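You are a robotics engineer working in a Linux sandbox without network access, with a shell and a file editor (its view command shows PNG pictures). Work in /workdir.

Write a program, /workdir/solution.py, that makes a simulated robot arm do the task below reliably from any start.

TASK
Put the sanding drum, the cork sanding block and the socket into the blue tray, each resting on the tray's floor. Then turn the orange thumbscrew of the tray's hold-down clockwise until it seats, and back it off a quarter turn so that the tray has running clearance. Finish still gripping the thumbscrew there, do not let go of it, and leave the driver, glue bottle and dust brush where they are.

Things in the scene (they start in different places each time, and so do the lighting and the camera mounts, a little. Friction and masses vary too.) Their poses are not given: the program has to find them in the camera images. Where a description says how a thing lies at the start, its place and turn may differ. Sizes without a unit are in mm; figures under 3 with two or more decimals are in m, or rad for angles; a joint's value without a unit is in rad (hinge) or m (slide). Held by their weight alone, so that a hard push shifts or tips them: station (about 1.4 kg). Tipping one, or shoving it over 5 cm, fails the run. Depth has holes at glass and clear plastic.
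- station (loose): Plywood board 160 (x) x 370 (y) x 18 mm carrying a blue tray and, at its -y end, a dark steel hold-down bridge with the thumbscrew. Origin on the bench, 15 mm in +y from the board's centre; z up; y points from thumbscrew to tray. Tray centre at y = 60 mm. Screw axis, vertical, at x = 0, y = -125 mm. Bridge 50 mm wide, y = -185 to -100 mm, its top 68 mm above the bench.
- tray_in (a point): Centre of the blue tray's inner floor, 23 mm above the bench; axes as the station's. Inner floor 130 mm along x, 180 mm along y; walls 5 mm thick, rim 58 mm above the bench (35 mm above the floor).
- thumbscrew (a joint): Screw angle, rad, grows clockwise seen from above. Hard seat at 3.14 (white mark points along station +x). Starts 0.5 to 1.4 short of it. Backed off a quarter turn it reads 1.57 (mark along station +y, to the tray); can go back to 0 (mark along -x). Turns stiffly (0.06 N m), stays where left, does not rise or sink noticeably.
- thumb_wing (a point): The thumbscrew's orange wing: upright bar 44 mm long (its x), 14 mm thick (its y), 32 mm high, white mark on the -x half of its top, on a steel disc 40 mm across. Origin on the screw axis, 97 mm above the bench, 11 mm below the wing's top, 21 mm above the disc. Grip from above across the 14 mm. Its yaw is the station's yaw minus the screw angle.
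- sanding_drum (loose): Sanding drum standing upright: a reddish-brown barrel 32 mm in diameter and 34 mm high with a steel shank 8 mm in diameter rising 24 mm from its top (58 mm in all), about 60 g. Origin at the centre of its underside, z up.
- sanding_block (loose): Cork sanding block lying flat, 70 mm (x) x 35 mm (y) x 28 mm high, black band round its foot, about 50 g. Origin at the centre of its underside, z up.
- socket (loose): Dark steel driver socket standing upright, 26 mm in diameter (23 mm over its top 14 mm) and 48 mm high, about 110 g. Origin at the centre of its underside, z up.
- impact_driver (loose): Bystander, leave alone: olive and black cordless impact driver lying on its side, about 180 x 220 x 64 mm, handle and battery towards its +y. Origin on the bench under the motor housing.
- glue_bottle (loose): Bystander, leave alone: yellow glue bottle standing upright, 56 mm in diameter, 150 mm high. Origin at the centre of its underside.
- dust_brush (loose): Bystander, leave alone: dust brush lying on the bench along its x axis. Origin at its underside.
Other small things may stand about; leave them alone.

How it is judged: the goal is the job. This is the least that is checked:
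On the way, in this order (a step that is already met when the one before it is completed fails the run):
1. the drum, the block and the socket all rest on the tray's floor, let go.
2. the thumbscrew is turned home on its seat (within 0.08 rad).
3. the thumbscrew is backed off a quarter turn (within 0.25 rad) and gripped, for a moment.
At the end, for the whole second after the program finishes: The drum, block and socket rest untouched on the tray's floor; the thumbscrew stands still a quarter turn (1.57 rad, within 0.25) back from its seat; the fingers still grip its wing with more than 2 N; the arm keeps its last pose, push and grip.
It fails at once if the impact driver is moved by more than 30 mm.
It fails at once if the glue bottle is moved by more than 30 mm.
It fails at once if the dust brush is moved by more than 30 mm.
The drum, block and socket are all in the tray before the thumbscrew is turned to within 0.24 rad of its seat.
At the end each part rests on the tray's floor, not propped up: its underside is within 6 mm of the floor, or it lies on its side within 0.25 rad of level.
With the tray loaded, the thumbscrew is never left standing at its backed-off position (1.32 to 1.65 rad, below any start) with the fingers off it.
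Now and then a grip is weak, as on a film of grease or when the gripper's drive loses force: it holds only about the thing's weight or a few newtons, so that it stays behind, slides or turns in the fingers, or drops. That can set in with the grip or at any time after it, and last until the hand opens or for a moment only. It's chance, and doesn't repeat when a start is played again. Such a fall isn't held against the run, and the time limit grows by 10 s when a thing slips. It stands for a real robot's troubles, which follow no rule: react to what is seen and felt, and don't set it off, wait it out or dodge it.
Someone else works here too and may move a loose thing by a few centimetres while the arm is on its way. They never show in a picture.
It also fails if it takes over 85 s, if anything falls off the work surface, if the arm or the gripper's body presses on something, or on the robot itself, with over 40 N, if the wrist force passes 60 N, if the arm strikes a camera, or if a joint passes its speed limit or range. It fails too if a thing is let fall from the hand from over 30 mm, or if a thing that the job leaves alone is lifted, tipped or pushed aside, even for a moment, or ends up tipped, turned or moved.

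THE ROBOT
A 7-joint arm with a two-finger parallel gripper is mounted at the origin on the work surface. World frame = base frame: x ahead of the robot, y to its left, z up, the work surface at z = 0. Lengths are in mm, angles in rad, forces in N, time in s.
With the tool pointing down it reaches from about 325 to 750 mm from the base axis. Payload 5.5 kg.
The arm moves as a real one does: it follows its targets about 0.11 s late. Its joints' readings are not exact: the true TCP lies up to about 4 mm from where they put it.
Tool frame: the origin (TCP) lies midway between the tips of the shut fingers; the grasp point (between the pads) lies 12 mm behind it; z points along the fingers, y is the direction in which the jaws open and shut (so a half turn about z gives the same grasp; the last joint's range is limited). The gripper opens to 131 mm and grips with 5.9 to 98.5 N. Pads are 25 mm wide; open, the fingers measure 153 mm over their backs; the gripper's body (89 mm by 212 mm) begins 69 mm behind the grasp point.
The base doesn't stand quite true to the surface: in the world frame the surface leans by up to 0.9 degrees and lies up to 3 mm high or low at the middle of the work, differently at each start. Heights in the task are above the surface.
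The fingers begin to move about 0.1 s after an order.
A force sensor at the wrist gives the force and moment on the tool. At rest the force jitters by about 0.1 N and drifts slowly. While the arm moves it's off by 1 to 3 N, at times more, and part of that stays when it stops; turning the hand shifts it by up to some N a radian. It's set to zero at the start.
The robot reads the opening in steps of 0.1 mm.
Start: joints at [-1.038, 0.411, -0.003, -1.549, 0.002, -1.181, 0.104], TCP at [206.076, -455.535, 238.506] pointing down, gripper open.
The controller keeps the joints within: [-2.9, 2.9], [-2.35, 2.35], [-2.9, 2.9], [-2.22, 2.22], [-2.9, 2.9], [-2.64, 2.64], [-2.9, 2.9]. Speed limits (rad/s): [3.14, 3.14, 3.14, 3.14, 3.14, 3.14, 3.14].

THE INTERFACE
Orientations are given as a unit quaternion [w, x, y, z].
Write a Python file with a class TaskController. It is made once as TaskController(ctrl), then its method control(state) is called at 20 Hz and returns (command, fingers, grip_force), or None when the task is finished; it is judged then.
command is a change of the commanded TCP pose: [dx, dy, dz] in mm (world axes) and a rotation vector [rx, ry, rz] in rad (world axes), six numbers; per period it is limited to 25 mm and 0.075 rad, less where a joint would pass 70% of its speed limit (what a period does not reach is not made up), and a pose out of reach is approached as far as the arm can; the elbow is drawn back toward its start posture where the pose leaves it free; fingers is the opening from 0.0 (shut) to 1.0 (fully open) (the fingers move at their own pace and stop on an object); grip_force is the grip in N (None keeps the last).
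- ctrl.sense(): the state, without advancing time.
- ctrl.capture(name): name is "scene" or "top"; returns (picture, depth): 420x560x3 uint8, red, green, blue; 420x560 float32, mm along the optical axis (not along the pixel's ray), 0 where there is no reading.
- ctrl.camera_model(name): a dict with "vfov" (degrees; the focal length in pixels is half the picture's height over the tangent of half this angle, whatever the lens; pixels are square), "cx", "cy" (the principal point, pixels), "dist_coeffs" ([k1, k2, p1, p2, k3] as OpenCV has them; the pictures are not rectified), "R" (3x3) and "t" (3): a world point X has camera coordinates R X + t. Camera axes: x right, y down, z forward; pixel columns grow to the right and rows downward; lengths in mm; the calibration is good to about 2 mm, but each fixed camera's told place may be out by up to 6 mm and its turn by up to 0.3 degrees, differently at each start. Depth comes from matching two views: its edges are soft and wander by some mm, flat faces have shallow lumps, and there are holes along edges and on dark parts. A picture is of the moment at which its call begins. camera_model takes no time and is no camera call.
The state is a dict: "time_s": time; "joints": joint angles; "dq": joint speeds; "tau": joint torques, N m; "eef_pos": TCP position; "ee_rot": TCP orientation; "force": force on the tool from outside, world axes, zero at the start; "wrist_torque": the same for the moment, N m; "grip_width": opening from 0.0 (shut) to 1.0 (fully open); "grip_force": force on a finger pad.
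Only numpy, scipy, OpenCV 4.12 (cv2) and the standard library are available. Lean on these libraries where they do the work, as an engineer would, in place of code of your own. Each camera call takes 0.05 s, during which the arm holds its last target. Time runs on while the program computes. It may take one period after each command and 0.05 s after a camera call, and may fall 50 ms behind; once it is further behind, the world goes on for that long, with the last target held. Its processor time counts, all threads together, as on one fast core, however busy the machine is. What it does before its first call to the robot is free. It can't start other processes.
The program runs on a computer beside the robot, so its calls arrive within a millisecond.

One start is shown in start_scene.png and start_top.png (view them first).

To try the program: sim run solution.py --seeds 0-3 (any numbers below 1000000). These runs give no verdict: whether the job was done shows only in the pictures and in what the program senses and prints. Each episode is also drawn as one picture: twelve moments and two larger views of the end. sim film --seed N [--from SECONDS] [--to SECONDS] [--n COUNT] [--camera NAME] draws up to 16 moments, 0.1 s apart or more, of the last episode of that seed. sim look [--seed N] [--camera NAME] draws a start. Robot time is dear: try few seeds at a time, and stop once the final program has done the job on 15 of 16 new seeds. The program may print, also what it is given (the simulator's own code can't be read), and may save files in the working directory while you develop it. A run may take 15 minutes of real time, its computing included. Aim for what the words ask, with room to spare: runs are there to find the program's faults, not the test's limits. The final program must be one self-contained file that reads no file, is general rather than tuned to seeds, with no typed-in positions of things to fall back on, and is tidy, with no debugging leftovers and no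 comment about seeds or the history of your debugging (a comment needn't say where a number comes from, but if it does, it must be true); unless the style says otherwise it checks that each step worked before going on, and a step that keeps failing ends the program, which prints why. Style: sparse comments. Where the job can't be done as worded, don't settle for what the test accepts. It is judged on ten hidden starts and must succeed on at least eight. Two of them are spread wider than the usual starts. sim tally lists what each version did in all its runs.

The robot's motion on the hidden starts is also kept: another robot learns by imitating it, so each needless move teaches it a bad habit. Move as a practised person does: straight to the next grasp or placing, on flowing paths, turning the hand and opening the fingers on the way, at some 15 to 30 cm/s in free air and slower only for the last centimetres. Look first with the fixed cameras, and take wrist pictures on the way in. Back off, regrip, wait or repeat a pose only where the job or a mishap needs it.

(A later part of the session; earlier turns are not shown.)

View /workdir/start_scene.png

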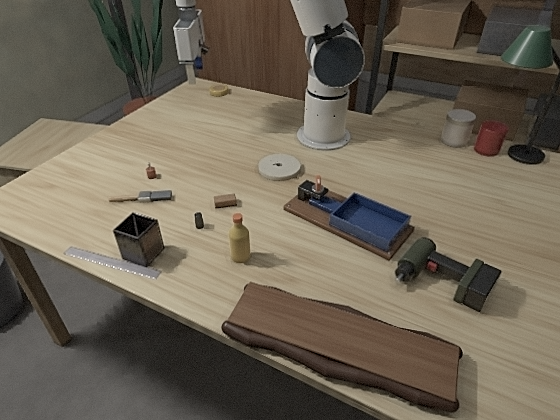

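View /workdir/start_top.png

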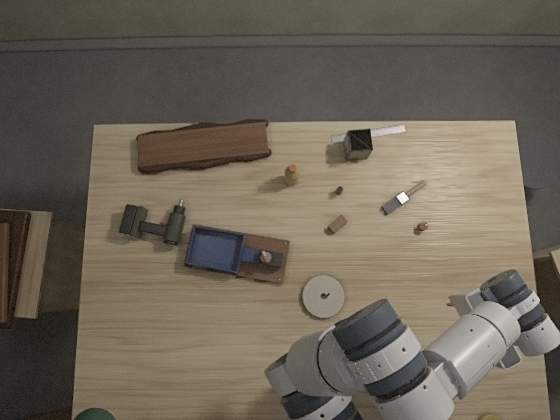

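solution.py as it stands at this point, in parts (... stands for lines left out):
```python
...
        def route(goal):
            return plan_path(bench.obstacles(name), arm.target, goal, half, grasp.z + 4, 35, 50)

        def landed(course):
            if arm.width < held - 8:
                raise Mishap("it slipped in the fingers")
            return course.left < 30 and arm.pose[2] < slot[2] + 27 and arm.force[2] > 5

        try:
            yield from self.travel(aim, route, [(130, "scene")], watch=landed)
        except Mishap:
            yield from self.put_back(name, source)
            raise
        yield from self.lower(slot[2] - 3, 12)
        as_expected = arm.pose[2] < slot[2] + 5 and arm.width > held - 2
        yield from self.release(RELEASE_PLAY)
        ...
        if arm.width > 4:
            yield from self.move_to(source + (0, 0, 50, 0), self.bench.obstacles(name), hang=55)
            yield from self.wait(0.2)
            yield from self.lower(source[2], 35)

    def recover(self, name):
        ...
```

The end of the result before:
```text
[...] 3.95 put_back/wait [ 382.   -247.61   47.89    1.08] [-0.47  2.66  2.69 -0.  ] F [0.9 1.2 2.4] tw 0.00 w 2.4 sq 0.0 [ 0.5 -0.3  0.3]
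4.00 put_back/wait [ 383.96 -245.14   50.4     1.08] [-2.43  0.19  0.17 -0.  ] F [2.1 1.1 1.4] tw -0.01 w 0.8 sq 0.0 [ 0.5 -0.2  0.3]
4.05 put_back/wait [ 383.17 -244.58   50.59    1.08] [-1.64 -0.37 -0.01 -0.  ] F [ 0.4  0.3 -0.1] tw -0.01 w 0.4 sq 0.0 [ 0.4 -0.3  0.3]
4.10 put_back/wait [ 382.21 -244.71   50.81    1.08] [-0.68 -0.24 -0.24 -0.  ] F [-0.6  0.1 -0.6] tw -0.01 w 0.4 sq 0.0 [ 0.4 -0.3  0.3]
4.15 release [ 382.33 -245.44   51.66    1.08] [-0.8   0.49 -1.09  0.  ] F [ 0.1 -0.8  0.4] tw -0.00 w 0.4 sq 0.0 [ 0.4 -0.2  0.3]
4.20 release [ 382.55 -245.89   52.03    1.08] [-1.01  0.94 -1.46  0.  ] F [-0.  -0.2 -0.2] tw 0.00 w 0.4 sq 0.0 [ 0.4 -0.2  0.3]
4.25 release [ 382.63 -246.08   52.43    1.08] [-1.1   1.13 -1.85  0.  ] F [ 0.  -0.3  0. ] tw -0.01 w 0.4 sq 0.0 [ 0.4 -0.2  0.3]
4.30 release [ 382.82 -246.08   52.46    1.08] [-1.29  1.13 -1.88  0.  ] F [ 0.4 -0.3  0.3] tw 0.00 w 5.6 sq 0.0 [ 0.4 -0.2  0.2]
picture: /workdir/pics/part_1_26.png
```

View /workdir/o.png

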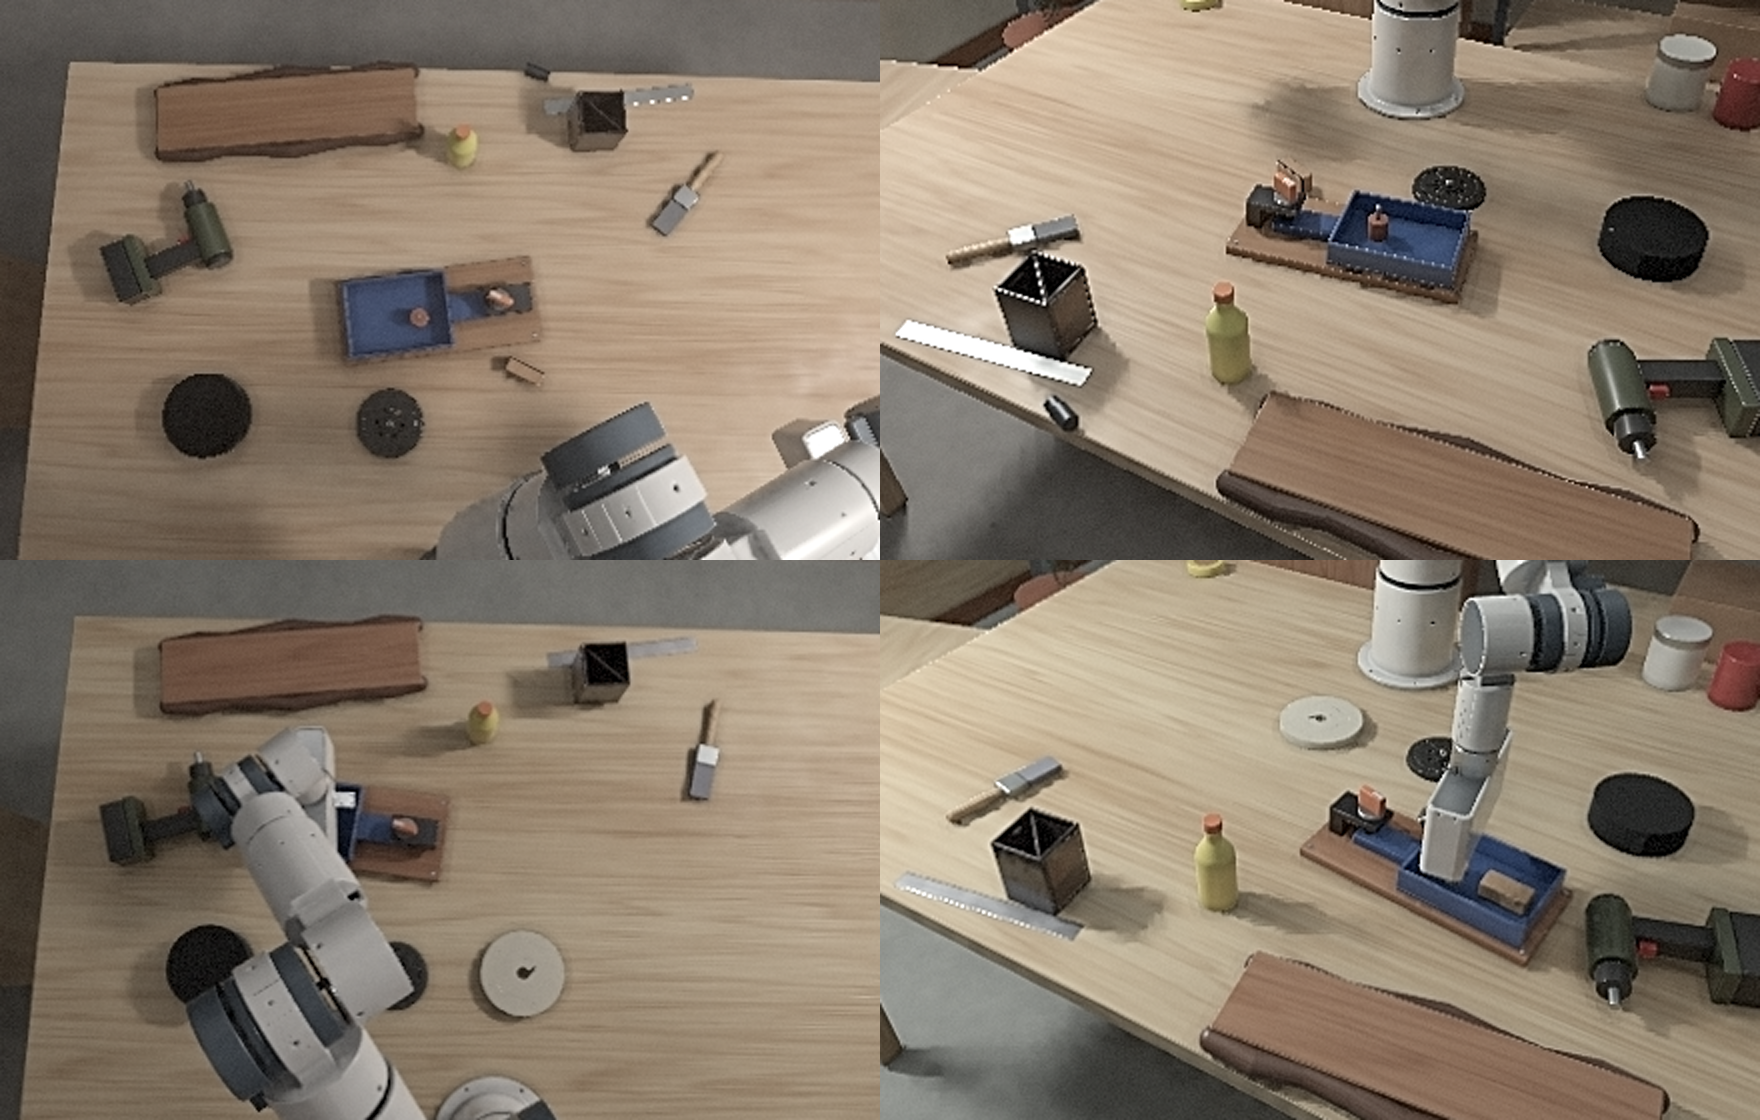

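```bash
cd /workdir; python3 - <<'E'
def rep(s,a,b):
    assert a in s,a
    return s.replace(a,b)
s=open('c_task.py').read()
s=rep(s,'''        def landed(course):
''','''        def landed(course):
            if max(arm.squeezes) < PART_GRIP / 2 and course.done < 50 and arm.pose[2] < source[2] + 8:
                arm.opening = grasp.opening
                raise Mishap("the grip went weak at lift-off")
''')
s=rep(s,'''        except Mishap:
            yield from self.put_back(name, source)
''','''        except Mishap:
            if arm.opening == 0:
                yield from self.put_back(name, source)
''')
s=rep(s,"self.lower(source[2], 35)","self.lower(source[2], 18)")
open('c_task.py','w').write(s)
E
cat a_per.py b_world.py c_task.py > solution.py; awk 'length>120{print FILENAME":"FNR}' solution.py; cat a_per.py b_world.py
```

```bash
cd /workdir; sed -n '/^class Bench/,/^# -.*planning/p' b_world.py; cat c_task.py | head -330
```

```text
solution.py:528
solution.py:542
"""Load the drum, block and socket into the tray, seat the thumbscrew and back it off a quarter turn.

Work is done in the bench frame: the scene camera's world, levelled so that the bench is z = 0.
The top camera is tied to it by things both cameras see, the arm by fitting the gripper's body
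in the scene camera. Poses are [x, y, z, yaw]; the hand always points down.
Units are mm, rad, N and s.
"""
from collections import Counter, deque, namedtuple
from contextlib import suppress
from itertools import product

import cv2
import numpy as np
from numpy.lib.stride_tricks import sliding_window_view
from scipy.ndimage import gaussian_filter1d
from scipy.spatial import ConvexHull
from scipy.spatial.transform import Rotation

cv2.setNumThreads(1)


class Failure(Exception):
    """A step that could not be done."""


# ---------------------------------------------------------------- geometry

class Solid:
    """A convex body, held as its corners and its face planes. A shape is a list of these."""

    def __init__(self, corners):
        self.corners = np.array(corners, float)
        planes = np.unique(ConvexHull(self.corners).equations.round(5), axis=0).astype(np.float32)
        self.normals, self.offsets = planes[:, :3], planes[:, 3:]


def box(x, y, z):
    x, y = [(-side, side) if np.isscalar(side) else side for side in (x, y)]
    return Solid([(i, j, k) for i in x for j in y for k in z])


def cylinder(radius, z, y=0.0):
    angles = np.arange(16) * np.pi / 8
    return Solid([(radius * np.cos(a), y + radius * np.sin(a), k) for a in angles for k in z])


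def laid_down(shape, middle, radius):
    return [Solid(solid.corners[:, ::-1] + (-middle, 0, radius)) for solid in shape]


def distance(shape, points):
    """Signed distance of points from a shape; somewhat short near its corners."""
    points = np.asarray(points, np.float32).T
    return np.min([(solid.normals @ points + solid.offsets).max(0) for solid in shape], axis=0)


def top_points(shape):
    """Points that cover a shape's footprint, at the height of each solid's top."""
    points = []
    for solid in shape:
        low, high = solid.corners.min(0), solid.corners.max(0)
        x, y = np.meshgrid(*[np.linspace(low[i], high[i], int((high[i] - low[i]) / 9) + 2) for i in (0, 1)])
        grid = np.c_[x.ravel(), y.ravel(), np.full(x.size, (low[2] + high[2]) / 2)]
        points.append(grid[distance([solid], grid) < 1.5] * (1, 1, 0) + (0, 0, high[2]))
    return np.vstack(points)


def rot_z(yaw):
    c, s = np.cos(yaw), np.sin(yaw)
    return np.array([[c, -s, 0], [s, c, 0], [0, 0, 1]])


def to_bench(pose, points):
    return np.asarray(points, float) @ rot_z(pose[3]).T + pose[:3]


def to_local(pose, points):
    return (np.asarray(points) - pose[:3]) @ rot_z(pose[3])


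def fold(angle):
    """The same direction of a line, within a quarter turn of zero."""
    return (angle + np.pi / 2) % np.pi - np.pi / 2


def robust_fit(residuals, start, steps, rounds):
    """Gauss-Newton with Cauchy weights and a fixed cost in time."""
    x = np.array(start, float)
    for _ in range(rounds):
        r = residuals(x)
        jacobian = np.array([residuals(x + step) - r for step in np.diag(steps)]).T
        weighted = jacobian.T / (1 + (r / 3) ** 2)
        x -= np.linalg.solve(weighted @ jacobian + 0.1 * np.eye(len(x)), weighted @ r) * steps
    return x, residuals(x)


# ---------------------------------------------------------------- the things

BOARD_TOP, TRAY_FLOOR, DISC_TOP = 18.0, 23.0, 76.0
TRAY_Y, TRAY_HALF, SCREW_Y = 60.0, np.array([65.0, 90.0]), -125.0
STATION = [box(80, (-200, 170), (0, BOARD_TOP)), box(70, (-35, 155), (0, TRAY_FLOOR)),
           box((-70, -65), (-35, 155), (0, 58)), box((65, 70), (-35, 155), (0, 58)),
           box(70, (-35, -30), (0, 58)), box(70, (150, 155), (0, 58)), box(25, (-140, -35), (0, 36)),
           box(25, (-185, -100), (56, 68)), box(25, (-185, -160), (0, 68)), cylinder(20, (68, 76), SCREW_Y)]
STATION_OUTLINES = [STATION[0].corners, box(70, (-35, 155), (BOARD_TOP, 58)).corners,
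                    box(70, (-35, 155), (57, 58)).corners, STATION[7].corners]
# How near each cell of a 4 mm grid round the station is to its surface, from 0 to 1.
GRID_LOW, GRID_SIZE = np.array([-200, -320, 0]), (100, 150, 20)
GRID_CELLS = GRID_LOW + 2 + 4 * np.indices(GRID_SIZE).reshape(3, -1).T
STATION_NEARNESS = np.exp(-np.square(distance(STATION, GRID_CELLS) / 6)).reshape(GRID_SIZE)
WING_SWEEP = cylinder(22, (DISC_TOP, 108), SCREW_Y)
STATION_TOPS = top_points(STATION + [WING_SWEEP])
DRUM = [cylinder(16, (0, 34)), cylinder(4, (34, 58))]
SOCKET = [cylinder(13, (0, 34)), cylinder(11.5, (34, 48))]


class Rest:
    """One way in which a part can rest; its origin lies under the place where it is gripped.

    period is the turn after which it looks the same (0 if round), grasp_zs are usable heights of
    the fingertips above its underside, best first, and the first `bulk` solids give its outline.
    """

    def __init__(self, shape, period, grasp_zs, bulk=1):
        self.shape, self.period, self.grasp_zs = shape, period, grasp_zs
        corners = np.vstack([solid.corners for solid in shape])
        self.half, self.height = np.abs(corners[:, :2]).max(0), corners[:, 2].max()
        self.tops = top_points(shape)
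        body = np.vstack([solid.corners for solid in shape[:bulk]])
        self.is_box = len(body) == 8
        self.outlines = [body, body[body[:, 2] == self.height]] if self.is_box else [body]


RESTS = {
    "block": [Rest([box(35, 17.5, (0, 28))], np.pi, (10, 17)), Rest([box(35, 14, (0, 35))], np.pi, (12, 23)),
              Rest([box(17.5, 14, (0, 70))], np.pi, (25, 50))],
    "drum": [Rest(DRUM, 0, (11, 22)), Rest(laid_down(DRUM, 17, 16), 2 * np.pi, (8, 12))],
    "socket": [Rest(SOCKET, 0, (13, 24), bulk=2), Rest(laid_down(SOCKET, 24, 13), np.pi, (7, 10), bulk=2)],
}
WING = Rest([box(22, 7, (0, 32))], np.pi, (12,))
# Log ratios against the bench's colour: brightness, red over green.
COLOURS = {"block": (-0.2, 0.09), "drum": (-0.55, 0.22), "socket": (-0.9, 0.03)}

# gain: pixels' worth of depth the pose explains; match: that as a share of what it should explain;
# seen: the share of the part not hidden.
Sighting = namedtuple("Sighting", "rest pose gain match seen colour")

# The gripper's housing and the wrist above it, in the tool frame.
HOUSING = [box(28, 105.7, (-199.5, -90)), cylinder(33, (-330, -235))]


def in_reach(xy):
    return xy[0] > 100 and 270 < np.hypot(xy[0], xy[1]) < 830


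def support_height(station, xy):
    x, y, _ = to_local(station, np.r_[xy, 0])
    if abs(x) < TRAY_HALF[0] and abs(y - TRAY_Y) < TRAY_HALF[1]:
        return TRAY_FLOOR
    return BOARD_TOP if abs(x) < 80 and -200 < y < 170 else 0.0


# ---------------------------------------------------------------- vision

def soften(heights):
    """Blur drawn heights as the depth cameras do."""
    return cv2.GaussianBlur(heights, (0, 0), 1.4)


def grow(mask, pixels):
    return cv2.dilate(mask.astype(np.uint8), np.ones((2 * pixels + 1,) * 2, np.uint8)) > 0


def misfit(error):
    return np.minimum(np.square(error / 15), 1)


def sample_outline(pixels, count=48):
    """Evenly spaced places on the convex hull of pixels, and the normals there."""
    hull = cv2.convexHull(pixels.astype(np.float32))[:, 0]
    hull = np.vstack([hull, hull[:1]])
    along = np.r_[0, np.cumsum(np.linalg.norm(np.diff(hull, axis=0), axis=1))]
    ends = np.transpose([np.interp(np.linspace(0, along[-1], count + 1), along, axis) for axis in hull.T])
    return (ends[1:] + ends[:-1]) / 2, np.diff(ends, axis=0)[:, ::-1] * (1, -1) * count / along[-1]


class Camera:
    """A fixed camera's rays, and the heights of the clutter it sees."""

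    SIZE = (420, 560)

    def __init__(self, model):
        rows, cols = self.SIZE
        focal = rows / 2 / np.tan(np.radians(model["vfov"]) / 2)
        self.matrix = np.array([[focal, 0, model["cx"]], [0, focal, model["cy"]], [0, 0, 1]])
        self.distortion = np.array(model["dist_coeffs"], float)
        self.turn = np.array(model["R"], float)
        self.origin = -self.turn.T @ model["t"]
        rays, _ = cv2.initInverseRectificationMap(self.matrix, self.distortion, None, np.eye(3),
                                                  (cols, rows), cv2.CV_32FC2)
        self.rays = cv2.transform(rays, self.turn.T)
        self.clutter = np.zeros(self.SIZE, np.float32)

    def move(self, turn, shift):
        self.turn, self.origin = self.turn @ turn.T, turn @ self.origin + shift
        self.rays = cv2.transform(self.rays, turn)

    def level(self, depth):
        """Re-express the camera with the bench as z = 0; returns the turn and shift applied."""
        points = (self.origin + self.rays[::3, ::3] * depth[::3, ::3, None]).reshape(-1, 3)
        points = points[(points[:, 0] > 200) & (np.hypot(points[:, 0], points[:, 1]) < 850)]
        terms, plane = np.c_[points[:, :2], np.ones(len(points))], np.zeros(3)
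        for tolerance in (25, 12, 8, 7):
            flat = np.abs(terms @ plane - points[:, 2]) < tolerance
            plane = np.linalg.lstsq(terms[flat], points[flat, 2], rcond=None)[0]
        turn = Rotation.from_rotvec([-plane[1], plane[0], 0]).as_matrix()
        shift = np.array([0, 0, -plane[2]])
        self.move(turn, shift)
        return turn, shift

    def project(self, points):
        local = (np.reshape(points, (-1, 3)) - self.origin) @ self.turn.T
        return cv2.projectPoints(local, np.zeros(3), np.zeros(3), self.matrix, self.distortion)[0][:, 0]

    def at_height(self, pixel, z):
        ray = cv2.undistortPoints(np.reshape(pixel, (1, 1, 2)).astype(float), self.matrix, self.distortion)
        ray = np.append(ray, 1) @ self.turn
        return self.origin + ray * (z - self.origin[2]) / ray[2]

    def window(self, points, margin):
        pixels = self.project(points)
        low = np.clip(pixels.min(0) - margin, 0, self.SIZE[::-1]).astype(int)
        high = np.clip(pixels.max(0) + margin + 2, 0, self.SIZE[::-1]).astype(int)
        return slice(low[1], high[1]), slice(low[0], high[0])

    def draw(self, canvas, shape, pose):
        """Ray-cast a shape into a picture of heights."""
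        eye = to_local(pose, self.origin).astype(np.float32)[:, None]
        for solid in shape:
            window = self.window(to_bench(pose, solid.corners), 0)
            rays = self.rays[window]
            slope = (solid.normals @ rot_z(pose[3]).T).astype(np.float32) @ rays.reshape(-1, 3).T
            cross = -(solid.normals @ eye + solid.offsets) / np.where(slope == 0, 1e-9, slope)
            enter = np.where(slope < 0, cross, 0).max(0)
            hit = enter < np.where(slope < 0, np.inf, cross).min(0)
            height = np.where(hit, self.origin[2] + enter * rays[..., 2].ravel(), 0)
            canvas[window] = np.maximum(canvas[window], height.reshape(rays.shape[:2]))


class View:
    """One picture, with its depth as heights above the bench."""

    def __init__(self, camera, picture, depth):
        self.camera, self.picture, self.depth = camera, picture, depth
        self.valid = depth > 0
        height = np.float32(camera.origin[2]) + depth * camera.rays[..., 2]
        self.height = cv2.medianBlur(np.where(self.valid, height, 0), 3)
        self.bench_colour = np.median(picture[::8, ::8][np.abs(height[::8, ::8]) < 6], axis=0)

    def points(self, mask, window=np.s_[:, :]):
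        mask = mask & self.valid[window]
        return self.camera.origin + self.camera.rays[window][mask] * self.depth[window][mask][:, None]

    def smooth(self):
        """Pixels away from steps in depth, where the readings lie on real surfaces."""
        depth = cv2.medianBlur(self.depth, 3)
        return cv2.morphologyEx(depth, cv2.MORPH_GRADIENT, np.ones((3, 3), np.uint8)) < 35

    def find_station(self):
        """The station's pose from the blue tray, then from its whole shape."""
        tint = cv2.blur(self.picture, (3, 3)) / self.bench_colour
        blue = (tint[..., 2] > 1.5 * tint[..., 0]) & (self.height > 12) & (self.height < 65)
        count, labels, stats, _ = cv2.connectedComponentsWithStats(blue.astype(np.uint8))
        fits = []
        for label in 1 + np.flatnonzero(stats[1:, cv2.CC_STAT_AREA] > 600):
            tray = self.points(labels == label)[:, :2]
            axis = np.linalg.eigh(np.cov(tray.T))[1][:, 1]
            for along in (axis, -axis):
                guess = np.r_[tray.mean(0) - 48 * along, 0, np.arctan2(-along[0], along[1])]
                fits.append(self.fit_station(guess))
        if not fits:
            raise Failure("the blue tray is not to be seen")
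        return max(fits, key=lambda fit: fit[1])[0]

    def fit_station(self, guess):
        """The station's pose within some 5 cm of a guess, how well it fits, and how well the guess does."""
        window = self.camera.window(to_bench(guess, box(130, (-250, 220), (0, 70)).corners), 0)
        points = self.points((self.height[window] > 10) & (self.height[window] < 72), window)
        local = to_local(guess, points)
        points = points[(np.abs(local[:, 0]) < 130) & (np.abs(local[:, 1] + 15) < 235) & (local[:, 2] < 75)]
        upright = points[points[:, 2] > 30]
        if len(upright) < 150:
            return guess, 0.0, 0.0
        upright = upright[::len(upright) // 150]

        def nearness(pose, shifts):
            cells = ((to_local(pose, upright) - GRID_LOW) // 4).astype(int) - shifts[:, None]
            return STATION_NEARNESS.take(np.ravel_multi_index(cells.T, GRID_SIZE, mode="clip")).mean(0)

        shifts = np.mgrid[-12:13:2, -12:13:2, 0:1].reshape(3, -1).T
        turns = np.linspace(-0.18, 0.18, 7)
        scores = np.array([nearness(guess + (0, 0, 0, turn), shifts) for turn in turns])
        i, j = np.unravel_index(scores.argmax(), scores.shape)
        coarse = guess + (0, 0, 0, turns[i])
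        coarse[:3] = to_bench(coarse, 4 * shifts[j])
        points = points[distance(STATION, to_local(coarse, points)) < 15][::4]
        (x, y, yaw), _ = robust_fit(lambda q: distance(STATION, to_local(np.insert(q, 2, 0), points)),
                                    coarse[[0, 1, 3]], [0.5, 0.5, 0.004], 6)
        pose, in_place = np.array([x, y, 0, yaw]), np.zeros((1, 3), int)
        return pose, nearness(pose, in_place)[0], nearness(guess, in_place)[0]

    def fit_hand(self, tcp, turn, guess):
        """Where the gripper's housing is seen less where the arm reports it, or None if hidden."""
        corners = np.vstack([solid.corners for solid in HOUSING]) @ turn.T + tcp
        window = self.camera.window(corners, 4)
        local = (self.points(self.smooth()[window], window) - tcp) @ turn
        z = local[:, 2] - (guess @ turn)[2]
        plain = (z < -125) & (z > -310) & ((z < -255) | (z > -180) | (np.abs(local[:, 1]) > 45))
        local = local[plain & (distance(HOUSING, local - guess @ turn) < 20)][::2]
        if len(local) < 250:
            return None
        offset, r = robust_fit(lambda q: distance(HOUSING, local - q @ turn), guess, [0.5] * 3, 7)
< truncated lines 325-460 >
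...p.zeros(camera.SIZE, np.float32)
        camera.draw(canvas, part.rest.shape, part.pose)
        return np.mean((canvas < self.background(camera, name))[canvas > 0]) > 0.25

    def background(self, camera, without=None):
        """The heights a camera should see if the named part were taken away."""
        if camera not in self.drawn:
            self.drawn[camera] = np.zeros(camera.SIZE, np.float32)
            camera.draw(self.drawn[camera], STATION + [WING_SWEEP], self.station)
        canvas = self.drawn[camera].copy()
        for name, part in self.parts.items():
            if name != without:
                camera.draw(canvas, part.rest.shape, part.pose)
        return np.maximum(soften(canvas), camera.clutter)

    def obstacles(self, without=None):
        """Top points of everything on the bench but the named part."""
        tops = [to_bench(part.pose, part.rest.tops) for name, part in self.parts.items() if name != without]
        return np.vstack([self.clutter, to_bench(self.station, STATION_TOPS), *tops])

    def candidates(self, views, backgrounds):
        places = []
        for view, background in zip(views, backgrounds):
            places += [p for p in view.lumps(background) if all(np.hypot(*(p - q)) > 15 for q in places)]
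        return [np.r_[place, support_height(self.station, place), 0] for place in places]

    @staticmethod
    def rate(name, views, sightings):
        weights = np.square([sighting.seen for sighting in sightings])
        return weights @ [view.likeness(name, s) for view, s in zip(views, sightings)] / max(weights.sum(), 0.6)

    @staticmethod
    def merge(views, sightings):
        """One sighting from those of several cameras."""
        weights = np.array([max(s.match, 0.01) * s.seen ** 6 + 1e-9 for s in sightings])
        poses = np.array([view.refine(s).pose for view, s in zip(views, sightings)])
        first = np.argmax(weights * [np.abs(view.camera.turn[2, 2]) for view in views])
        offsets = poses - poses[first]
        offsets[:, 3] = fold(offsets[:, 3])
        weights *= (np.hypot(offsets[:, 0], offsets[:, 1]) < 8) & (np.abs(offsets[:, 3]) < 0.15)
        pose = poses[first] + weights @ offsets / weights.sum()
        pose[2] = sightings[first].pose[2]
        return sightings[first]._replace(pose=pose)

    def identify(self, views):
        """Each part's sightings, one per view, as it stands at the start."""
        backgrounds = [self.background(view.camera) for view in views]
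        trials, found = [], {}
        for pose in self.candidates(views, backgrounds):
            for name, rests in RESTS.items():
                sightings = [view.sight(b, rests[0], pose) for view, b in zip(views, backgrounds)]
                trials.append((self.rate(name, views, sightings), name, sightings))
        for score, name, sightings in sorted(trials, key=lambda trial: -trial[0]):
            apart = all(np.hypot(*(sightings[0].pose - other[0].pose)[:2]) > 28 for other in found.values())
            if score > 0.25 and name not in found and apart:
                found[name] = sightings
        if len(found) < len(RESTS):
            raise Failure("cannot find the " + " or the ".join(sorted(set(RESTS) - set(found))))
        return found

    def map_clutter(self, views, tcp):
        """Note all else that stands on the bench; returns its top points."""
        points = []
        for view in views:
            known = self.background(view.camera)
            robot = grow(view.height > 200, 4)
            robot[view.camera.window(box(90, 90, (0, 100)).corners + tcp, 0)] = True
            other = (view.height > 9) & ~robot & (~grow(known > 3, 2) | (view.height > known + 50))
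            other = grow(~grow(~other, 1), 1)
            view.camera.clutter = np.where(other, view.height, 0)
            points.append(view.points(other if view.camera is self.cameras["top"] else other & ~grow(~view.smooth(), 1)))
        points = np.vstack(points)
        points = points[(points[:, 0] > 150) & (np.hypot(points[:, 0], points[:, 1]) < 950) & (points[:, 2] < 200)]
        points = points[np.argsort(-points[:, 2])]
        return points[np.unique((points[:, :2] // 7) @ (1000, 1), return_index=True)[1]]

    def track_station(self, view):
        """Follow the station, and what it carries, if it has been shifted."""
        pose, fit, fit_before = view.fit_station(self.station)
        if fit < fit_before + 0.12 or np.hypot(*(pose - self.station)[:2]) + 150 * abs(pose[3] - self.station[3]) < 9:
            return
        pose = view.refine_station(pose)

        def carried(old):
            return np.r_[to_bench(pose, to_local(self.station, old[:3]))[:2], old[2], old[3] + pose[3] - self.station[3]]

        self.parts.update({name: part._replace(pose=carried(part.pose))
                           for name, part in self.parts.items() if part.pose[2] > 0})
        self.wing, self.station, self.drawn = carried(self.wing), pose, {}

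    def track(self, view, name):
        """Follow a part that may have been shifted; note it as missing if its place is plainly empty."""
        part, background = self.parts[name], self.background(view.camera, name)
        found = view.match(background, part.rest, part.pose, [part.pose[3]])
        if found.gain < -15 or (found.seen > 0.7 and found.match < 0.2):
            self.missing.add(name)
        if found.match < 0.7 or found.seen < 0.5:
            further = view.match(background, part.rest, part.pose, [part.pose[3]], slide=16)
            further = view.sight(background, part.rest, further.pose)
            if further.gain > max(found.gain, 15) and view.likeness(name, further) > 0.15:
                found = further
        if found.seen < 0.3 or found.match < 0.35:
            return
        self.missing.discard(name)
        if found.seen > 0.6:
            found = view.refine(found)
        change = found.pose - part.pose
        change[3] = fold(change[3])
        if np.hypot(*change[:2]) < (5 if found.seen > 0.8 else 9) and abs(change[3]) < 0.2:
            change *= np.array([0.3, 0.3, 0, 0]) * (found.seen > 0.8)
        self.parts[name] = found._replace(pose=part.pose + change * (1, 1, 0, 1))

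    def search(self, name):
        """Look everywhere for a lost part, lying in any way; None if it is not to be seen."""
        views = [self.look(camera) for camera in self.cameras]
        self.track_station(views[-1])
        backgrounds = [self.background(view.camera, name) for view in views]
        trials = [[view.sight(b, rest, pose) for view, b in zip(views, backgrounds)]
                  for pose in self.candidates(views, backgrounds) for rest in RESTS[name]]
        best = max(trials, key=lambda sightings: self.rate(name, views, sightings), default=None)
        return self.merge(views, best) if best and self.rate(name, views, best) > 0.15 else None


# ---------------------------------------------------------------- planning

PERIOD = 0.05
FULL_OPENING, FINGER, PAD = 131.0, 13.0, 13.0
BODY_X, BODY_Y, BODY_Z = (-62.0, 32.0), 106.0, 81.0
SPEED, ACCELERATION, TURN_RATE = 260.0, 900.0, 1.25
PATH_SCALE = np.array([1, 1, 1, SPEED / TURN_RATE])
WRIST_RANGE = 2.5
ROOM = 12.0
RELEASE_PLAY = 14.0
# Preferred places, from the tray's centre.
SLOTS = {"block": (0, 49), "drum": (-28, -38), "socket": (28, -38)}

# turn: the hand's yaw less the part's; z: the fingertips above its underside; width: across the
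# jaws; reach: of the part along the pads.
Grasp = namedtuple("Grasp", "turn z width reach opening")


def side_gaps(points, pose, half):
    """Horizontal gaps from points to a rectangle between and around the fingers, and to the hand's body."""
    x, y, _ = to_local(pose, points).T
    fingers = np.hypot(np.maximum(np.abs(x) - half[0], 0), np.maximum(np.abs(y) - half[1], 0))
    body = np.hypot(x - np.clip(x, *BODY_X), np.maximum(np.abs(y) - BODY_Y, 0))
    return fingers, body


def clearance(points, pose, half, hang=0.0):
    """The least gap between obstacle tops and a hand lowered to a pose, its load hanging below it."""
    fingers, body = side_gaps(points, pose, half)
    below = pose[2] - points[:, 2]
    return min(np.hypot(fingers, np.maximum(below - hang, 0)).min(initial=99),
               np.hypot(body, np.maximum(below + BODY_Z, 0)).min(initial=99) - 4)


def nearby(points, pose, radius, floor):
    return points[(np.hypot(*(points - pose[:3]).T[:2]) < radius) & (points[:, 2] > floor + 4)]


def wrist_allows(x, y, yaw):
    return np.abs(yaw - np.arctan2(y, x)) < WRIST_RANGE


def cheapest(options, gap_of):
    """Of (cost, choice) pairs the cheapest with room around it, or else the best compromise."""
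    best = (np.inf, None, 0.0)
    for cost, choice in sorted(options, key=lambda option: option[0]):
        if cost >= best[0]:
            break
        gap = gap_of(choice)
        best = min(best, (cost + 0.5 * max(ROOM - gap, 0) + 20 * (gap < 2), choice, gap), key=lambda b: b[0])
    return best[1:]


def grasp_pose(part, grasp):
    return part.pose + (0, 0, grasp.z, grasp.turn)


def plan_grasp(bench, name, yaw_now, yaw_later):
    """The grasp with the least turning of the hand that clears the part's neighbours, and its gap to them."""
    part, options = bench.parts[name], []
    rest = part.rest
    if rest.period:
        step = np.pi / 2 if rest.is_box else np.pi
        yaws = part.pose[3] + step * (np.round((yaw_now - part.pose[3]) / step) + np.arange(-3, 4))
    else:
        yaws = yaw_now + np.arange(-20, 21) * np.pi / 18
    for yaw in yaws[wrist_allows(*part.pose[:2], yaws)]:
        turn = yaw - part.pose[3]
        endwise = rest.is_box and abs(np.sin(turn)) > 0.5
        reach, half_width = rest.half[::-1] if endwise else rest.half
        cost = abs(yaw - yaw_now) + 0.6 * abs(yaw - yaw_later) + 4 * endwise
        for (raised, z), (narrowed, play) in product(enumerate(rest.grasp_zs), enumerate((32, 22, 14))):
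            grasp = Grasp(turn, z, 2 * half_width, reach, 2 * half_width + play)
            options.append((cost + 2.5 * raised + 2 * narrowed, grasp))
    points = nearby(bench.obstacles(name), part.pose, 150, part.pose[2])
    return cheapest(options, lambda g: clearance(points, grasp_pose(part, g), (PAD, g.opening / 2 + FINGER)))


def plan_placing(bench, name, grasp, yaw_now, yaw_later):
    """The hand's pose, in the station's frame, for setting a part down in a free place in the tray."""
    station = bench.station
    half = (max(grasp.reach, PAD), (grasp.width + RELEASE_PLAY) / 2 + FINGER)
    yaws = np.r_[yaw_now - station[3], np.arange(-12, 13) * np.pi / 12]
    x, y, yaw = [a.ravel() for a in np.meshgrid(np.arange(-42, 43, 7), np.arange(-63, 64, 7), yaws)]
    c, s = np.abs(np.cos(yaw)), np.abs(np.sin(yaw))
    to_walls = np.minimum(TRAY_HALF[0] - np.abs(x) - c * half[0] - s * half[1],
                          TRAY_HALF[1] - np.abs(y) - s * half[0] - c * half[1])
    local = np.c_[x, y + TRAY_Y, np.full(len(x), TRAY_FLOOR + grasp.z), yaw]
    poses = np.c_[to_bench(station, local[:, :3]), yaw + station[3]]
    costs = (np.hypot(x - SLOTS[name][0], y - SLOTS[name][1]) / 20 + np.abs(poses[:, 3] - yaw_now)
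             + 0.7 * np.abs(poses[:, 3] - yaw_later) + np.maximum(np.hypot(*poses.T[:2]) - 715, 0) / 8)
    usable = (to_walls > 5) & wrist_allows(*poses.T[[0, 1, 3]])
    for other, part in bench.parts.items():
        if other != name:
            usable &= np.hypot(*(poses - part.pose).T[:2]) > part.rest.half.min() + min(half) + 5
    order = np.flatnonzero(usable)[np.argsort((costs + 0.5 * np.maximum(ROOM - to_walls, 0))[usable])][:600]
    points = nearby(bench.obstacles(name), to_bench(station, (0, TRAY_Y, 0)), 210, TRAY_FLOOR)
    best, gap = cheapest([(costs[i], i) for i in order], lambda i: clearance(points, poses[i], half, grasp.z))
    if gap < 2:
        raise Failure(f"no room in the tray for the {name}")
    return local[best]


def plan_path(points, start, goal, half, hang, lift, hover):
    """Up, over the obstacles on a straight track as a taut string, and down; corners rounded."""
    span = np.linalg.norm(((goal - start) * PATH_SCALE)[[0, 1, 3]])
    shares = np.linspace(0, 1, int(span / 12) + 3)
    track = start + shares[:, None] * (goal - start)
    points = nearby(points, (start + goal) / 2, np.hypot(*(goal - start)[:2]) / 2 + 150, 5)
    for pose in track:
        fingers, body = side_gaps(points, pose, half)
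        pose[2] = max((points[fingers < 20, 2] + hang + 22).max(initial=0),
                      (points[body < 22, 2] - BODY_Z + 22).max(initial=0))
    track[0, 2] = max(track[0, 2], start[2] + lift)
    track[-1, 2] = max(track[-1, 2], goal[2] + hover)
    arch = track[0, 2] + shares * (track[-1, 2] - track[0, 2]) + min(0.1 * span, 20) * np.sin(np.pi * shares)
    track[:, 2] = np.maximum(track[:, 2], arch)
    outline = np.r_[np.c_[shares, track[:, 2]], [(0, -1), (1, -1)]]
    taut = np.sort(ConvexHull(outline).vertices)[:-2]
    return rounded([start, *track[taut], goal])


def rounded(corners):
    corners = np.array(corners)
    along = np.r_[0, np.cumsum(np.linalg.norm(np.diff(corners * PATH_SCALE, axis=0), axis=1) + 1e-6)]
    fine = np.linspace(0, along[-1], int(along[-1] / 2) + 3)
    path = np.transpose([np.interp(fine, along, axis) for axis in corners.T])
    padded = np.pad(path, ((30, 30), (0, 0)), mode="reflect", reflect_type="odd")
    return gaussian_filter1d(padded, 7, axis=0)[30:-30]


class Course:
    """A path with a speed limit at each place along it."""

    def __init__(self, path, speed=0.0):
        self.path, self.speed, self.done = path, speed, 0.0
        steps = np.diff(path * PATH_SCALE, axis=0)
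        lengths = np.linalg.norm(steps, axis=1) + 1e-9
        self.along = np.r_[0, np.cumsum(lengths)]
        bends = np.linalg.norm(np.diff(steps / lengths[:, None], axis=0), axis=1) / lengths[1:]
        limits = np.r_[SPEED, np.minimum(np.sqrt(1.3 * ACCELERATION / (bends + 1e-6)), SPEED), 15.0]
        limits = np.where(self.along[-1] - self.along < 35, np.minimum(limits, 110.0), limits)
        braking = 2 * 0.7 * ACCELERATION * self.along
        self.limits = np.sqrt(np.minimum.accumulate((limits ** 2 + braking)[::-1])[::-1] - braking)

    @property
    def left(self):
        return self.along[-1] - self.done

    def advance(self, time):
        for _ in range(max(round(time / 0.01), 1)):
            self.speed = min(self.speed + ACCELERATION * 0.01, np.interp(self.done, self.along, self.limits))
            self.done = min(self.done + self.speed * 0.01, self.along[-1])
        return np.array([np.interp(self.done, self.along, axis) for axis in self.path.T])

    def nudge(self, change):
        """Blend a small change of the goal into what is left."""
        share = np.clip((self.along - self.done) / max(0.5 * self.left, 3), 0, 1)
        self.path = self.path + (share * share * (3 - 2 * share))[:, None] * change
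```

```text
class Bench:
    """Where everything is, kept up to date from the fixed cameras."""

    def __init__(self, ctrl):
        self.ctrl = ctrl
        self.cameras = {name: Camera(ctrl.camera_model(name)) for name in ("top", "scene")}
        shots = {name: ctrl.capture(name) for name in self.cameras}
        self.cameras["top"].level(shots["top"][1])
        self.turn, self.shift = self.cameras["scene"].level(shots["scene"][1])
        top, scene = views = [View(self.cameras[name], *shots[name]) for name in ("top", "scene")]
        self.parts, self.missing, self.drawn = {}, set(), {}

        in_top = top.refine_station(top.find_station())
        self.station = scene.refine_station(scene.fit_station(in_top)[0])
        top.camera.move(np.eye(3), np.r_[(self.station - in_top)[:2], 0])
        self.station[3] = (self.station[3] + in_top[3]) / 2

        found = self.identify(views)
        self.wing = self.screw()
        self.wing[3] = top.snap(WING.outlines, self.wing, np.linspace(0.3, 1.45, 24))[3]
        gaps = [scene.refine(b).pose - top.refine(a).pose for a, b in found.values() if min(a.seen, b.seen) > 0.8]
        if len(gaps) > 1:
            top.camera.move(np.eye(3), np.r_[np.median(gaps, axis=0)[:2], 0])
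        self.parts = {name: self.merge(views, found[name]) for name in RESTS}
        self.clutter = self.map_clutter(views, ctrl.sense()["eef_pos"])

    def look(self, camera):
        return View(self.cameras[camera], *self.ctrl.capture(camera))

    def screw(self):
        return np.r_[to_bench(self.station, (0, SCREW_Y, DISC_TOP)), self.station[3]]

    def is_hidden(self, name):
        """Whether something stands between a part and the scene camera."""
        camera, part = self.cameras["scene"], self.parts[name]
        canvas = np.zeros(camera.SIZE, np.float32)
        camera.draw(canvas, part.rest.shape, part.pose)
        return np.mean((canvas < self.background(camera, name))[canvas > 0]) > 0.25

    def background(self, camera, without=None):
        """The heights a camera should see if the named part were taken away."""
        if camera not in self.drawn:
            self.drawn[camera] = np.zeros(camera.SIZE, np.float32)
            camera.draw(self.drawn[camera], STATION + [WING_SWEEP], self.station)
        canvas = self.drawn[camera].copy()
        for name, part in self.parts.items():
            if name != without:
                camera.draw(canvas, part.rest.shape, part.pose)
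        return np.maximum(soften(canvas), camera.clutter)

    def obstacles(self, without=None):
        """Top points of everything on the bench but the named part."""
        tops = [to_bench(part.pose, part.rest.tops) for name, part in self.parts.items() if name != without]
        return np.vstack([self.clutter, to_bench(self.station, STATION_TOPS), *tops])

    def candidates(self, views, backgrounds):
        places = []
        for view, background in zip(views, backgrounds):
            places += [p for p in view.lumps(background) if all(np.hypot(*(p - q)) > 15 for q in places)]
        return [np.r_[place, support_height(self.station, place), 0] for place in places]

    @staticmethod
    def rate(name, views, sightings):
        weights = np.square([sighting.seen for sighting in sightings])
        return weights @ [view.likeness(name, s) for view, s in zip(views, sightings)] / max(weights.sum(), 0.6)

    @staticmethod
    def merge(views, sightings):
        """One sighting from those of several cameras."""
        weights = np.array([max(s.match, 0.01) * s.seen ** 6 + 1e-9 for s in sightings])
        poses = np.array([view.refine(s).pose for view, s in zip(views, sightings)])
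        first = np.argmax(weights * [np.abs(view.camera.turn[2, 2]) for view in views])
        offsets = poses - poses[first]
        offsets[:, 3] = fold(offsets[:, 3])
        weights *= (np.hypot(offsets[:, 0], offsets[:, 1]) < 8) & (np.abs(offsets[:, 3]) < 0.15)
        pose = poses[first] + weights @ offsets / weights.sum()
        pose[2] = sightings[first].pose[2]
        return sightings[first]._replace(pose=pose)

    def identify(self, views):
        """Each part's sightings, one per view, as it stands at the start."""
        backgrounds = [self.background(view.camera) for view in views]
        trials, found = [], {}
        for pose in self.candidates(views, backgrounds):
            for name, rests in RESTS.items():
                sightings = [view.sight(b, rests[0], pose) for view, b in zip(views, backgrounds)]
                trials.append((self.rate(name, views, sightings), name, sightings))
        for score, name, sightings in sorted(trials, key=lambda trial: -trial[0]):
            apart = all(np.hypot(*(sightings[0].pose - other[0].pose)[:2]) > 28 for other in found.values())
            if score > 0.25 and name not in found and apart:
                found[name] = sightings
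        if len(found) < len(RESTS):
            raise Failure("cannot find the " + " or the ".join(sorted(set(RESTS) - set(found))))
        return found

    def map_clutter(self, views, tcp):
        """Note all else that stands on the bench; returns its top points."""
        points = []
        for view in views:
            known = self.background(view.camera)
            robot = grow(view.height > 200, 4)
            robot[view.camera.window(box(90, 90, (0, 100)).corners + tcp, 0)] = True
            other = (view.height > 9) & ~robot & (~grow(known > 3, 2) | (view.height > known + 50))
            other = grow(~grow(~other, 1), 1)
            view.camera.clutter = np.where(other, view.height, 0)
            points.append(view.points(other if view.camera is self.cameras["top"] else other & ~grow(~view.smooth(), 1)))
        points = np.vstack(points)
        points = points[(points[:, 0] > 150) & (np.hypot(points[:, 0], points[:, 1]) < 950) & (points[:, 2] < 200)]
        points = points[np.argsort(-points[:, 2])]
        return points[np.unique((points[:, :2] // 7) @ (1000, 1), return_index=True)[1]]

    def track_station(self, view):
        """Follow the station, and what it carries, if it has been shifted."""
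        pose, fit, fit_before = view.fit_station(self.station)
        if fit < fit_before + 0.12 or np.hypot(*(pose - self.station)[:2]) + 150 * abs(pose[3] - self.station[3]) < 9:
            return
        pose = view.refine_station(pose)

        def carried(old):
            return np.r_[to_bench(pose, to_local(self.station, old[:3]))[:2], old[2], old[3] + pose[3] - self.station[3]]

        self.parts.update({name: part._replace(pose=carried(part.pose))
                           for name, part in self.parts.items() if part.pose[2] > 0})
        self.wing, self.station, self.drawn = carried(self.wing), pose, {}

    def track(self, view, name):
        """Follow a part that may have been shifted; note it as missing if its place is plainly empty."""
        part, background = self.parts[name], self.background(view.camera, name)
        found = view.match(background, part.rest, part.pose, [part.pose[3]])
        if found.gain < -15 or (found.seen > 0.7 and found.match < 0.2):
            self.missing.add(name)
        if found.match < 0.7 or found.seen < 0.5:
            further = view.match(background, part.rest, part.pose, [part.pose[3]], slide=16)
            further = view.sight(background, part.rest, further.pose)
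            if further.gain > max(found.gain, 15) and view.likeness(name, further) > 0.15:
                found = further
        if found.seen < 0.3 or found.match < 0.35:
            return
        self.missing.discard(name)
        if found.seen > 0.6:
            found = view.refine(found)
        change = found.pose - part.pose
        change[3] = fold(change[3])
        if np.hypot(*change[:2]) < (5 if found.seen > 0.8 else 9) and abs(change[3]) < 0.2:
            change *= np.array([0.3, 0.3, 0, 0]) * (found.seen > 0.8)
        self.parts[name] = found._replace(pose=part.pose + change * (1, 1, 0, 1))

    def search(self, name):
        """Look everywhere for a lost part, lying in any way; None if it is not to be seen."""
        views = [self.look(camera) for camera in self.cameras]
        self.track_station(views[-1])
        backgrounds = [self.background(view.camera, name) for view in views]
        trials = [[view.sight(b, rest, pose) for view, b in zip(views, backgrounds)]
                  for pose in self.candidates(views, backgrounds) for rest in RESTS[name]]
        best = max(trials, key=lambda sightings: self.rate(name, views, sightings), default=None)
        return self.merge(views, best) if best and self.rate(name, views, best) > 0.15 else None


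# ---------------------------------------------------------------- planning


# ---------------------------------------------------------------- the arm

START_TCP = np.array([206.076, -455.535, 238.506])
LAG = 0.165
DOWN = np.diag([1.0, -1.0, -1.0])
PART_GRIP, WING_GRIP = 18.0, 30.0
WING_WIDTH, WING_OPENING = 14.0, 48.0


def beyond(value, band):
    return value - np.clip(value, -band, band)


class Arm:
    """Turns a target pose in the bench frame into commands, and the robot's state into that frame.

    While the hand is free of contact, the force sensor's bias and lasting tracking errors are trimmed out.
    """

    def __init__(self, bench, state):
        self.turn, self.shift = bench.turn, bench.shift
        self.offset, self.offset_seen, self.offset_fits = np.zeros(3), np.zeros(3), 0
        self.trim, self.free = np.zeros(3), True
        self.opening, self.grip = state["grip_width"] * FULL_OPENING, PART_GRIP
        self.history, self.squeezes, self.force_at_rest = deque(maxlen=12), deque(maxlen=2), np.zeros(3)
        self.target = np.r_[0, 0, 0, state["joints"][0] - state["joints"][6]]
        self.read(state)
        self.target = self.pose.copy()
        # Commands add to the stated start pose, from which the first reading sags by a few mm.
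        sagged = np.linalg.norm(state["eef_pos"] - START_TCP) < 15
        self.sent = (START_TCP if sagged else state["eef_pos"], Rotation.from_matrix(rot_z(self.pose[3]) @ DOWN))

    def reported(self, state):
        """The TCP's place and turn in the bench frame, as the joints have it."""
        attitude = Rotation.from_quat(np.roll(state["ee_rot"], -1)).as_matrix()
        return self.turn @ state["eef_pos"] + self.shift, self.turn @ attitude

    def read(self, state):
        tcp, turn = self.reported(state)
        yaw_error = np.angle((turn[0, 0] + 1j * turn[1, 0]) * np.exp(-1j * self.target[3]))
        self.pose = np.r_[tcp + self.offset, self.target[3] + yaw_error]
        self.time, self.width, self.squeeze = state["time_s"], state["grip_width"] * FULL_OPENING, state["grip_force"]
        self.force, self.twist = state["force"] - self.force_at_rest, state["wrist_torque"][2]
        self.squeezes.append(self.squeeze)
        if self.free:
            self.force_at_rest += 0.15 * np.clip(self.force, -1.5, 1.5)
            if len(self.history) > 4:
                times, *axes = np.transpose(self.history)
                error = [np.interp(self.time - LAG, times, axis) for axis in axes] - state["eef_pos"]
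                self.trim = np.clip(self.trim + 0.008 * error + 0.1 * beyond(error, 6), -30, 30)

    def calibrate(self, view, state):
        offset = view.fit_hand(*self.reported(state), self.offset_seen)
        if offset is not None:
            self.offset_fits += 1
            self.offset_seen += (offset - self.offset_seen) / min(self.offset_fits, 3)

    def give_way(self):
        """Let the target drift with the force on the hand, so that the station is not pushed about."""
        self.target[:3] += np.clip(0.035 * beyond(self.force, 1.5), -0.5, 0.5)

    def command(self, time):
        if self.free:
            self.offset += np.clip(self.offset_seen - self.offset, -1.2, 1.2)
        tcp = (self.target[:3] - self.offset - self.shift) @ self.turn
        self.history.append((time, *tcp))
        step = tcp + self.trim - self.sent[0]
        spin = (Rotation.from_matrix(self.turn.T @ rot_z(self.target[3]) @ DOWN) * self.sent[1].inv()).as_rotvec()
        step *= 24 / max(np.linalg.norm(step), 24)
        spin *= 0.074 / max(np.linalg.norm(spin), 0.074)
        self.sent = (self.sent[0] + step, Rotation.from_rotvec(spin) * self.sent[1])
        return np.r_[step, spin], float(np.clip(self.opening / FULL_OPENING, 0, 1)), self.grip


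# ---------------------------------------------------------------- the job

class Mishap(Exception):
    """A step went wrong in a way that another try may mend."""


class TaskController:
    """Runs the job as a generator that yields once per control period."""

    def __init__(self, ctrl):
        self.ctrl, self.job = ctrl, self.run()
        self.bench = self.arm = self.home = None
        self.loaded = set()

    def control(self, state):
        if self.arm:
            self.arm.read(state)
        try:
            next(self.job)
        except StopIteration:
            return None
        except (Failure, Mishap) as reason:
            print(f"Stopped: {reason}")
            return None
        return self.arm.command(self.ctrl.sense()["time_s"])

    def run(self):
        self.bench = self.survey()
        self.arm = Arm(self.bench, self.ctrl.sense())
        self.home, setbacks = self.arm.pose, Counter()
        while True:
            name = self.next_part()
            try:
                if name is None:
                    yield from self.reach_wing()
                    break
                yield from self.place(name, (yield from self.pick(name)))
            except Mishap as mishap:
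                subject = name or "thumbscrew"
                self.note(f"{subject}: {mishap}")
                setbacks[subject] += 1
                if setbacks[subject] > 3:
                    raise Failure(f"the {subject} keeps going wrong: {mishap}")
                yield from self.recover(name)
        yield from self.set_thumbscrew()
        print("Done: tray loaded, thumbscrew seated, backed off a quarter turn and held.")

    def survey(self):
        for _ in range(2):
            with suppress(Failure):
                return Bench(self.ctrl)
        return Bench(self.ctrl)

    def note(self, text):
        print(f"{self.arm.time:.1f} s: {text}")

    # ------------------------------------------------------------ moving

    def wait(self, seconds):
        for _ in range(round(seconds / PERIOD)):
            yield

    def glance(self, camera, parts):
        """Take a picture on the way, and bring the hand, the station and the named parts up to date."""
        state = self.ctrl.sense()
        view = self.bench.look(camera)
        if camera == "scene":
            self.arm.calibrate(view, state)
            self.bench.track_station(view)
        for name in parts:
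            self.bench.track(view, name)
        if camera == "scene" and self.bench.missing.intersection(parts):
            self.glance("top", sorted(self.bench.missing))

    def travel(self, aim, route, looks=(), parts=(), watch=lambda course: False):
        """Go to aim() along route(goal), following the goal as pictures move it.

        looks are (distance left, camera) pairs. watch(course) may end the move by returning True.
        """
        arm, goal = self.arm, aim()
        course, pending, due = Course(route(goal)), list(looks), None
        allowed = np.linalg.norm(arm.force)
        while course.left > 0.2 and not watch(course):
            if np.linalg.norm(arm.force) > 12 + allowed * (course.done < 40):
                arm.target = arm.pose + (0, 0, 3, 0)
                raise Mishap("the hand met something")
            # A picture stalls the arm for a period; the steps before and after it make up for that.
            time = PERIOD
            if due:
                self.glance(due, parts)
                due, time, change = None, 1.5 * PERIOD, aim() - goal
                goal = goal + change
                if np.linalg.norm(change * (1, 1, 1, 50)) < max(8, 0.08 * course.left):
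                    course.nudge(change)
                else:
                    course = Course(route(goal), course.speed * min(course.left / 250, 1))
                    pending = pending or list(looks[-1:])
            elif pending and course.left < pending[0][0]:
                due, time = pending.pop(0)[1], 1.5 * PERIOD
            arm.target = course.advance(time)
            yield

    def move_to(self, goal, points, hang=0):
        start = self.arm.target
        yield from self.travel(lambda: goal, lambda _: plan_path(points, start, goal, (40, 40), hang, 0, 0))

    def close(self, grip):
        """Shut the fingers and wait until they have come to rest."""
        arm = self.arm
        arm.opening, arm.grip, arm.free = 0.0, grip, False
        yield from self.wait(0.15)
        for _ in range(25):
            before = arm.width
            yield
            if abs(arm.width - before) < 0.4:
                return

    def release(self, play):
        arm = self.arm
        arm.opening = arm.width + play
        for _ in range(12):
            yield
            arm.give_way()
            if arm.width > arm.opening - 0.6 * play:
                return

    def lower(self, lowest, speed):
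        """Creep down until the load is felt to touch."""
        arm = self.arm
        arm.free = False
        while arm.force[2] < 2.5 and arm.target[2] > lowest:
            arm.target[2] -= speed * PERIOD
            yield
        arm.target[2] = max(arm.target[2], arm.pose[2]) + 1

    # ------------------------------------------------------------ loading the tray

    def room_around(self, name):
        return plan_grasp(self.bench, name, self.arm.target[3], self.wing_yaw())[1]

    def next_part(self):
        """The first part not yet loaded that has room around it, or None."""
        left = [name for name in RESTS if name not in self.loaded]
        return max(left, key=lambda name: min(self.room_around(name), 0.75 * ROOM), default=None)

    def pick(self, name):
        bench, arm = self.bench, self.arm
        grasp, planned_for = None, np.full(4, np.inf)

        def aim():
            nonlocal grasp, planned_for
            part = bench.parts[name]
            if name in bench.missing:
                raise Mishap("it is not where it was")
            if np.abs((part.pose - planned_for) * (1, 1, 1, 60)).max() > 6:
                yaw = arm.target[3] if grasp is None else planned_for[3] + grasp.turn
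                (grasp, gap), planned_for = plan_grasp(bench, name, yaw, self.wing_yaw()), part.pose
                if gap < 0.5:
                    raise Failure(f"no room for the fingers around the {name}")
            return grasp_pose(part, grasp)

        def route(goal):
            return plan_path(bench.obstacles(), arm.target, goal, (PAD, grasp.opening / 2 + FINGER), 0, 0, 60)

        def open_when_clear(course):
            if arm.pose[2] > 70:
                arm.opening = grasp.opening

        looks = [(190, "scene"), (75, "scene")]
        if bench.is_hidden(name):
            looks = [(260, "scene"), (160, "top"), (75, "scene")]
        yield from self.travel(aim, route, looks, RESTS, open_when_clear)
        for _ in range(2):
            yield from self.close(PART_GRIP)
            arm.free = True
            if not grasp.width - 7 < arm.width < grasp.width + 9:
                break
            if arm.squeeze > PART_GRIP / 2:
                return grasp
            self.note(f"{name}: weak grip of {arm.squeeze:.1f} N, gripping again")
            yield from self.release(grasp.opening - arm.width)
        raise Mishap(f"the fingers stopped at {arm.width:.0f} mm with {arm.squeeze:.0f} N")

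    def place(self, name, grasp):
        bench, arm = self.bench, self.arm
        part, held, source = bench.parts[name], arm.width, arm.pose
        slot = plan_placing(bench, name, grasp, arm.target[3], self.wing_yaw())
        slot[2] = TRAY_FLOOR + source[2] - part.pose[2]
        half = (max(grasp.reach, PAD), grasp.width / 2 + FINGER)

        def aim():
            return np.r_[to_bench(bench.station, slot[:3] + (0, 0, 2)), bench.station[3] + slot[3]]

        def route(goal):
            return plan_path(bench.obstacles(name), arm.target, goal, half, grasp.z + 4, 35, 50)

        def landed(course):
            if max(arm.squeezes) < PART_GRIP / 2 and course.done < 50 and arm.pose[2] < source[2] + 8:
                arm.opening = grasp.opening
                raise Mishap("the grip went weak at lift-off")
            if arm.width < held - 8:
                raise Mishap("it slipped in the fingers")
            return course.left < 30 and arm.pose[2] < slot[2] + 27 and arm.force[2] > 5

        try:
            yield from self.travel(aim, route, [(130, "scene")], watch=landed)
        except Mishap:
            if arm.opening == 0:
                yield from self.put_back(name, source)
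            raise
        yield from self.lower(slot[2] - 3, 12)
        as_expected = arm.pose[2] < slot[2] + 5 and arm.width > held - 2
        yield from self.release(RELEASE_PLAY)
        arm.free = True
        if not as_expected:
            raise Mishap("it had shifted in the fingers when it was set down")
        bench.parts[name] = part._replace(pose=np.r_[arm.pose[:2], TRAY_FLOOR, arm.pose[3] - grasp.turn])
        self.loaded.add(name)

    def put_back(self, name, source):
        """If the part still hangs in the fingers, lower it where it came from rather than drop it."""
        arm = self.arm
        yield from self.wait(0.3)
        if arm.width > 4:
            yield from self.move_to(source + (0, 0, 50, 0), self.bench.obstacles(name), hang=55)
            yield from self.wait(0.2)
            yield from self.lower(source[2], 18)

    def recover(self, name):
        """Let go, rise clear, and find the named part and any other that has gone missing."""
        bench, arm = self.bench, self.arm
        if arm.opening == 0:
            yield from self.release(RELEASE_PLAY)
        arm.free = True
        if arm.target[2] < 110:
            above = np.r_[arm.target[:2], 115, arm.target[3]]
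            yield from self.travel(lambda: above, lambda goal: rounded([arm.target, goal]))
        for lost in sorted(bench.missing | {name} - {None}):
            found = yield from self.find(lost)
            if found is None:
                yield from self.move_to(self.home, bench.obstacles())
                found = yield from self.find(lost)
            if found is None:
                raise Failure(f"cannot find the {lost} again")
            bench.parts[lost] = found
            bench.missing.discard(lost)
            self.loaded.discard(lost)
            if found.pose[2] == TRAY_FLOOR and found.match > (0.5 if self.room_around(lost) > 2 else 0.3):
                self.loaded.add(lost)

    def find(self, name):
        """A sighting of a part once it lies still, or None."""
        last, blanks = None, 0
        for _ in range(12):
```

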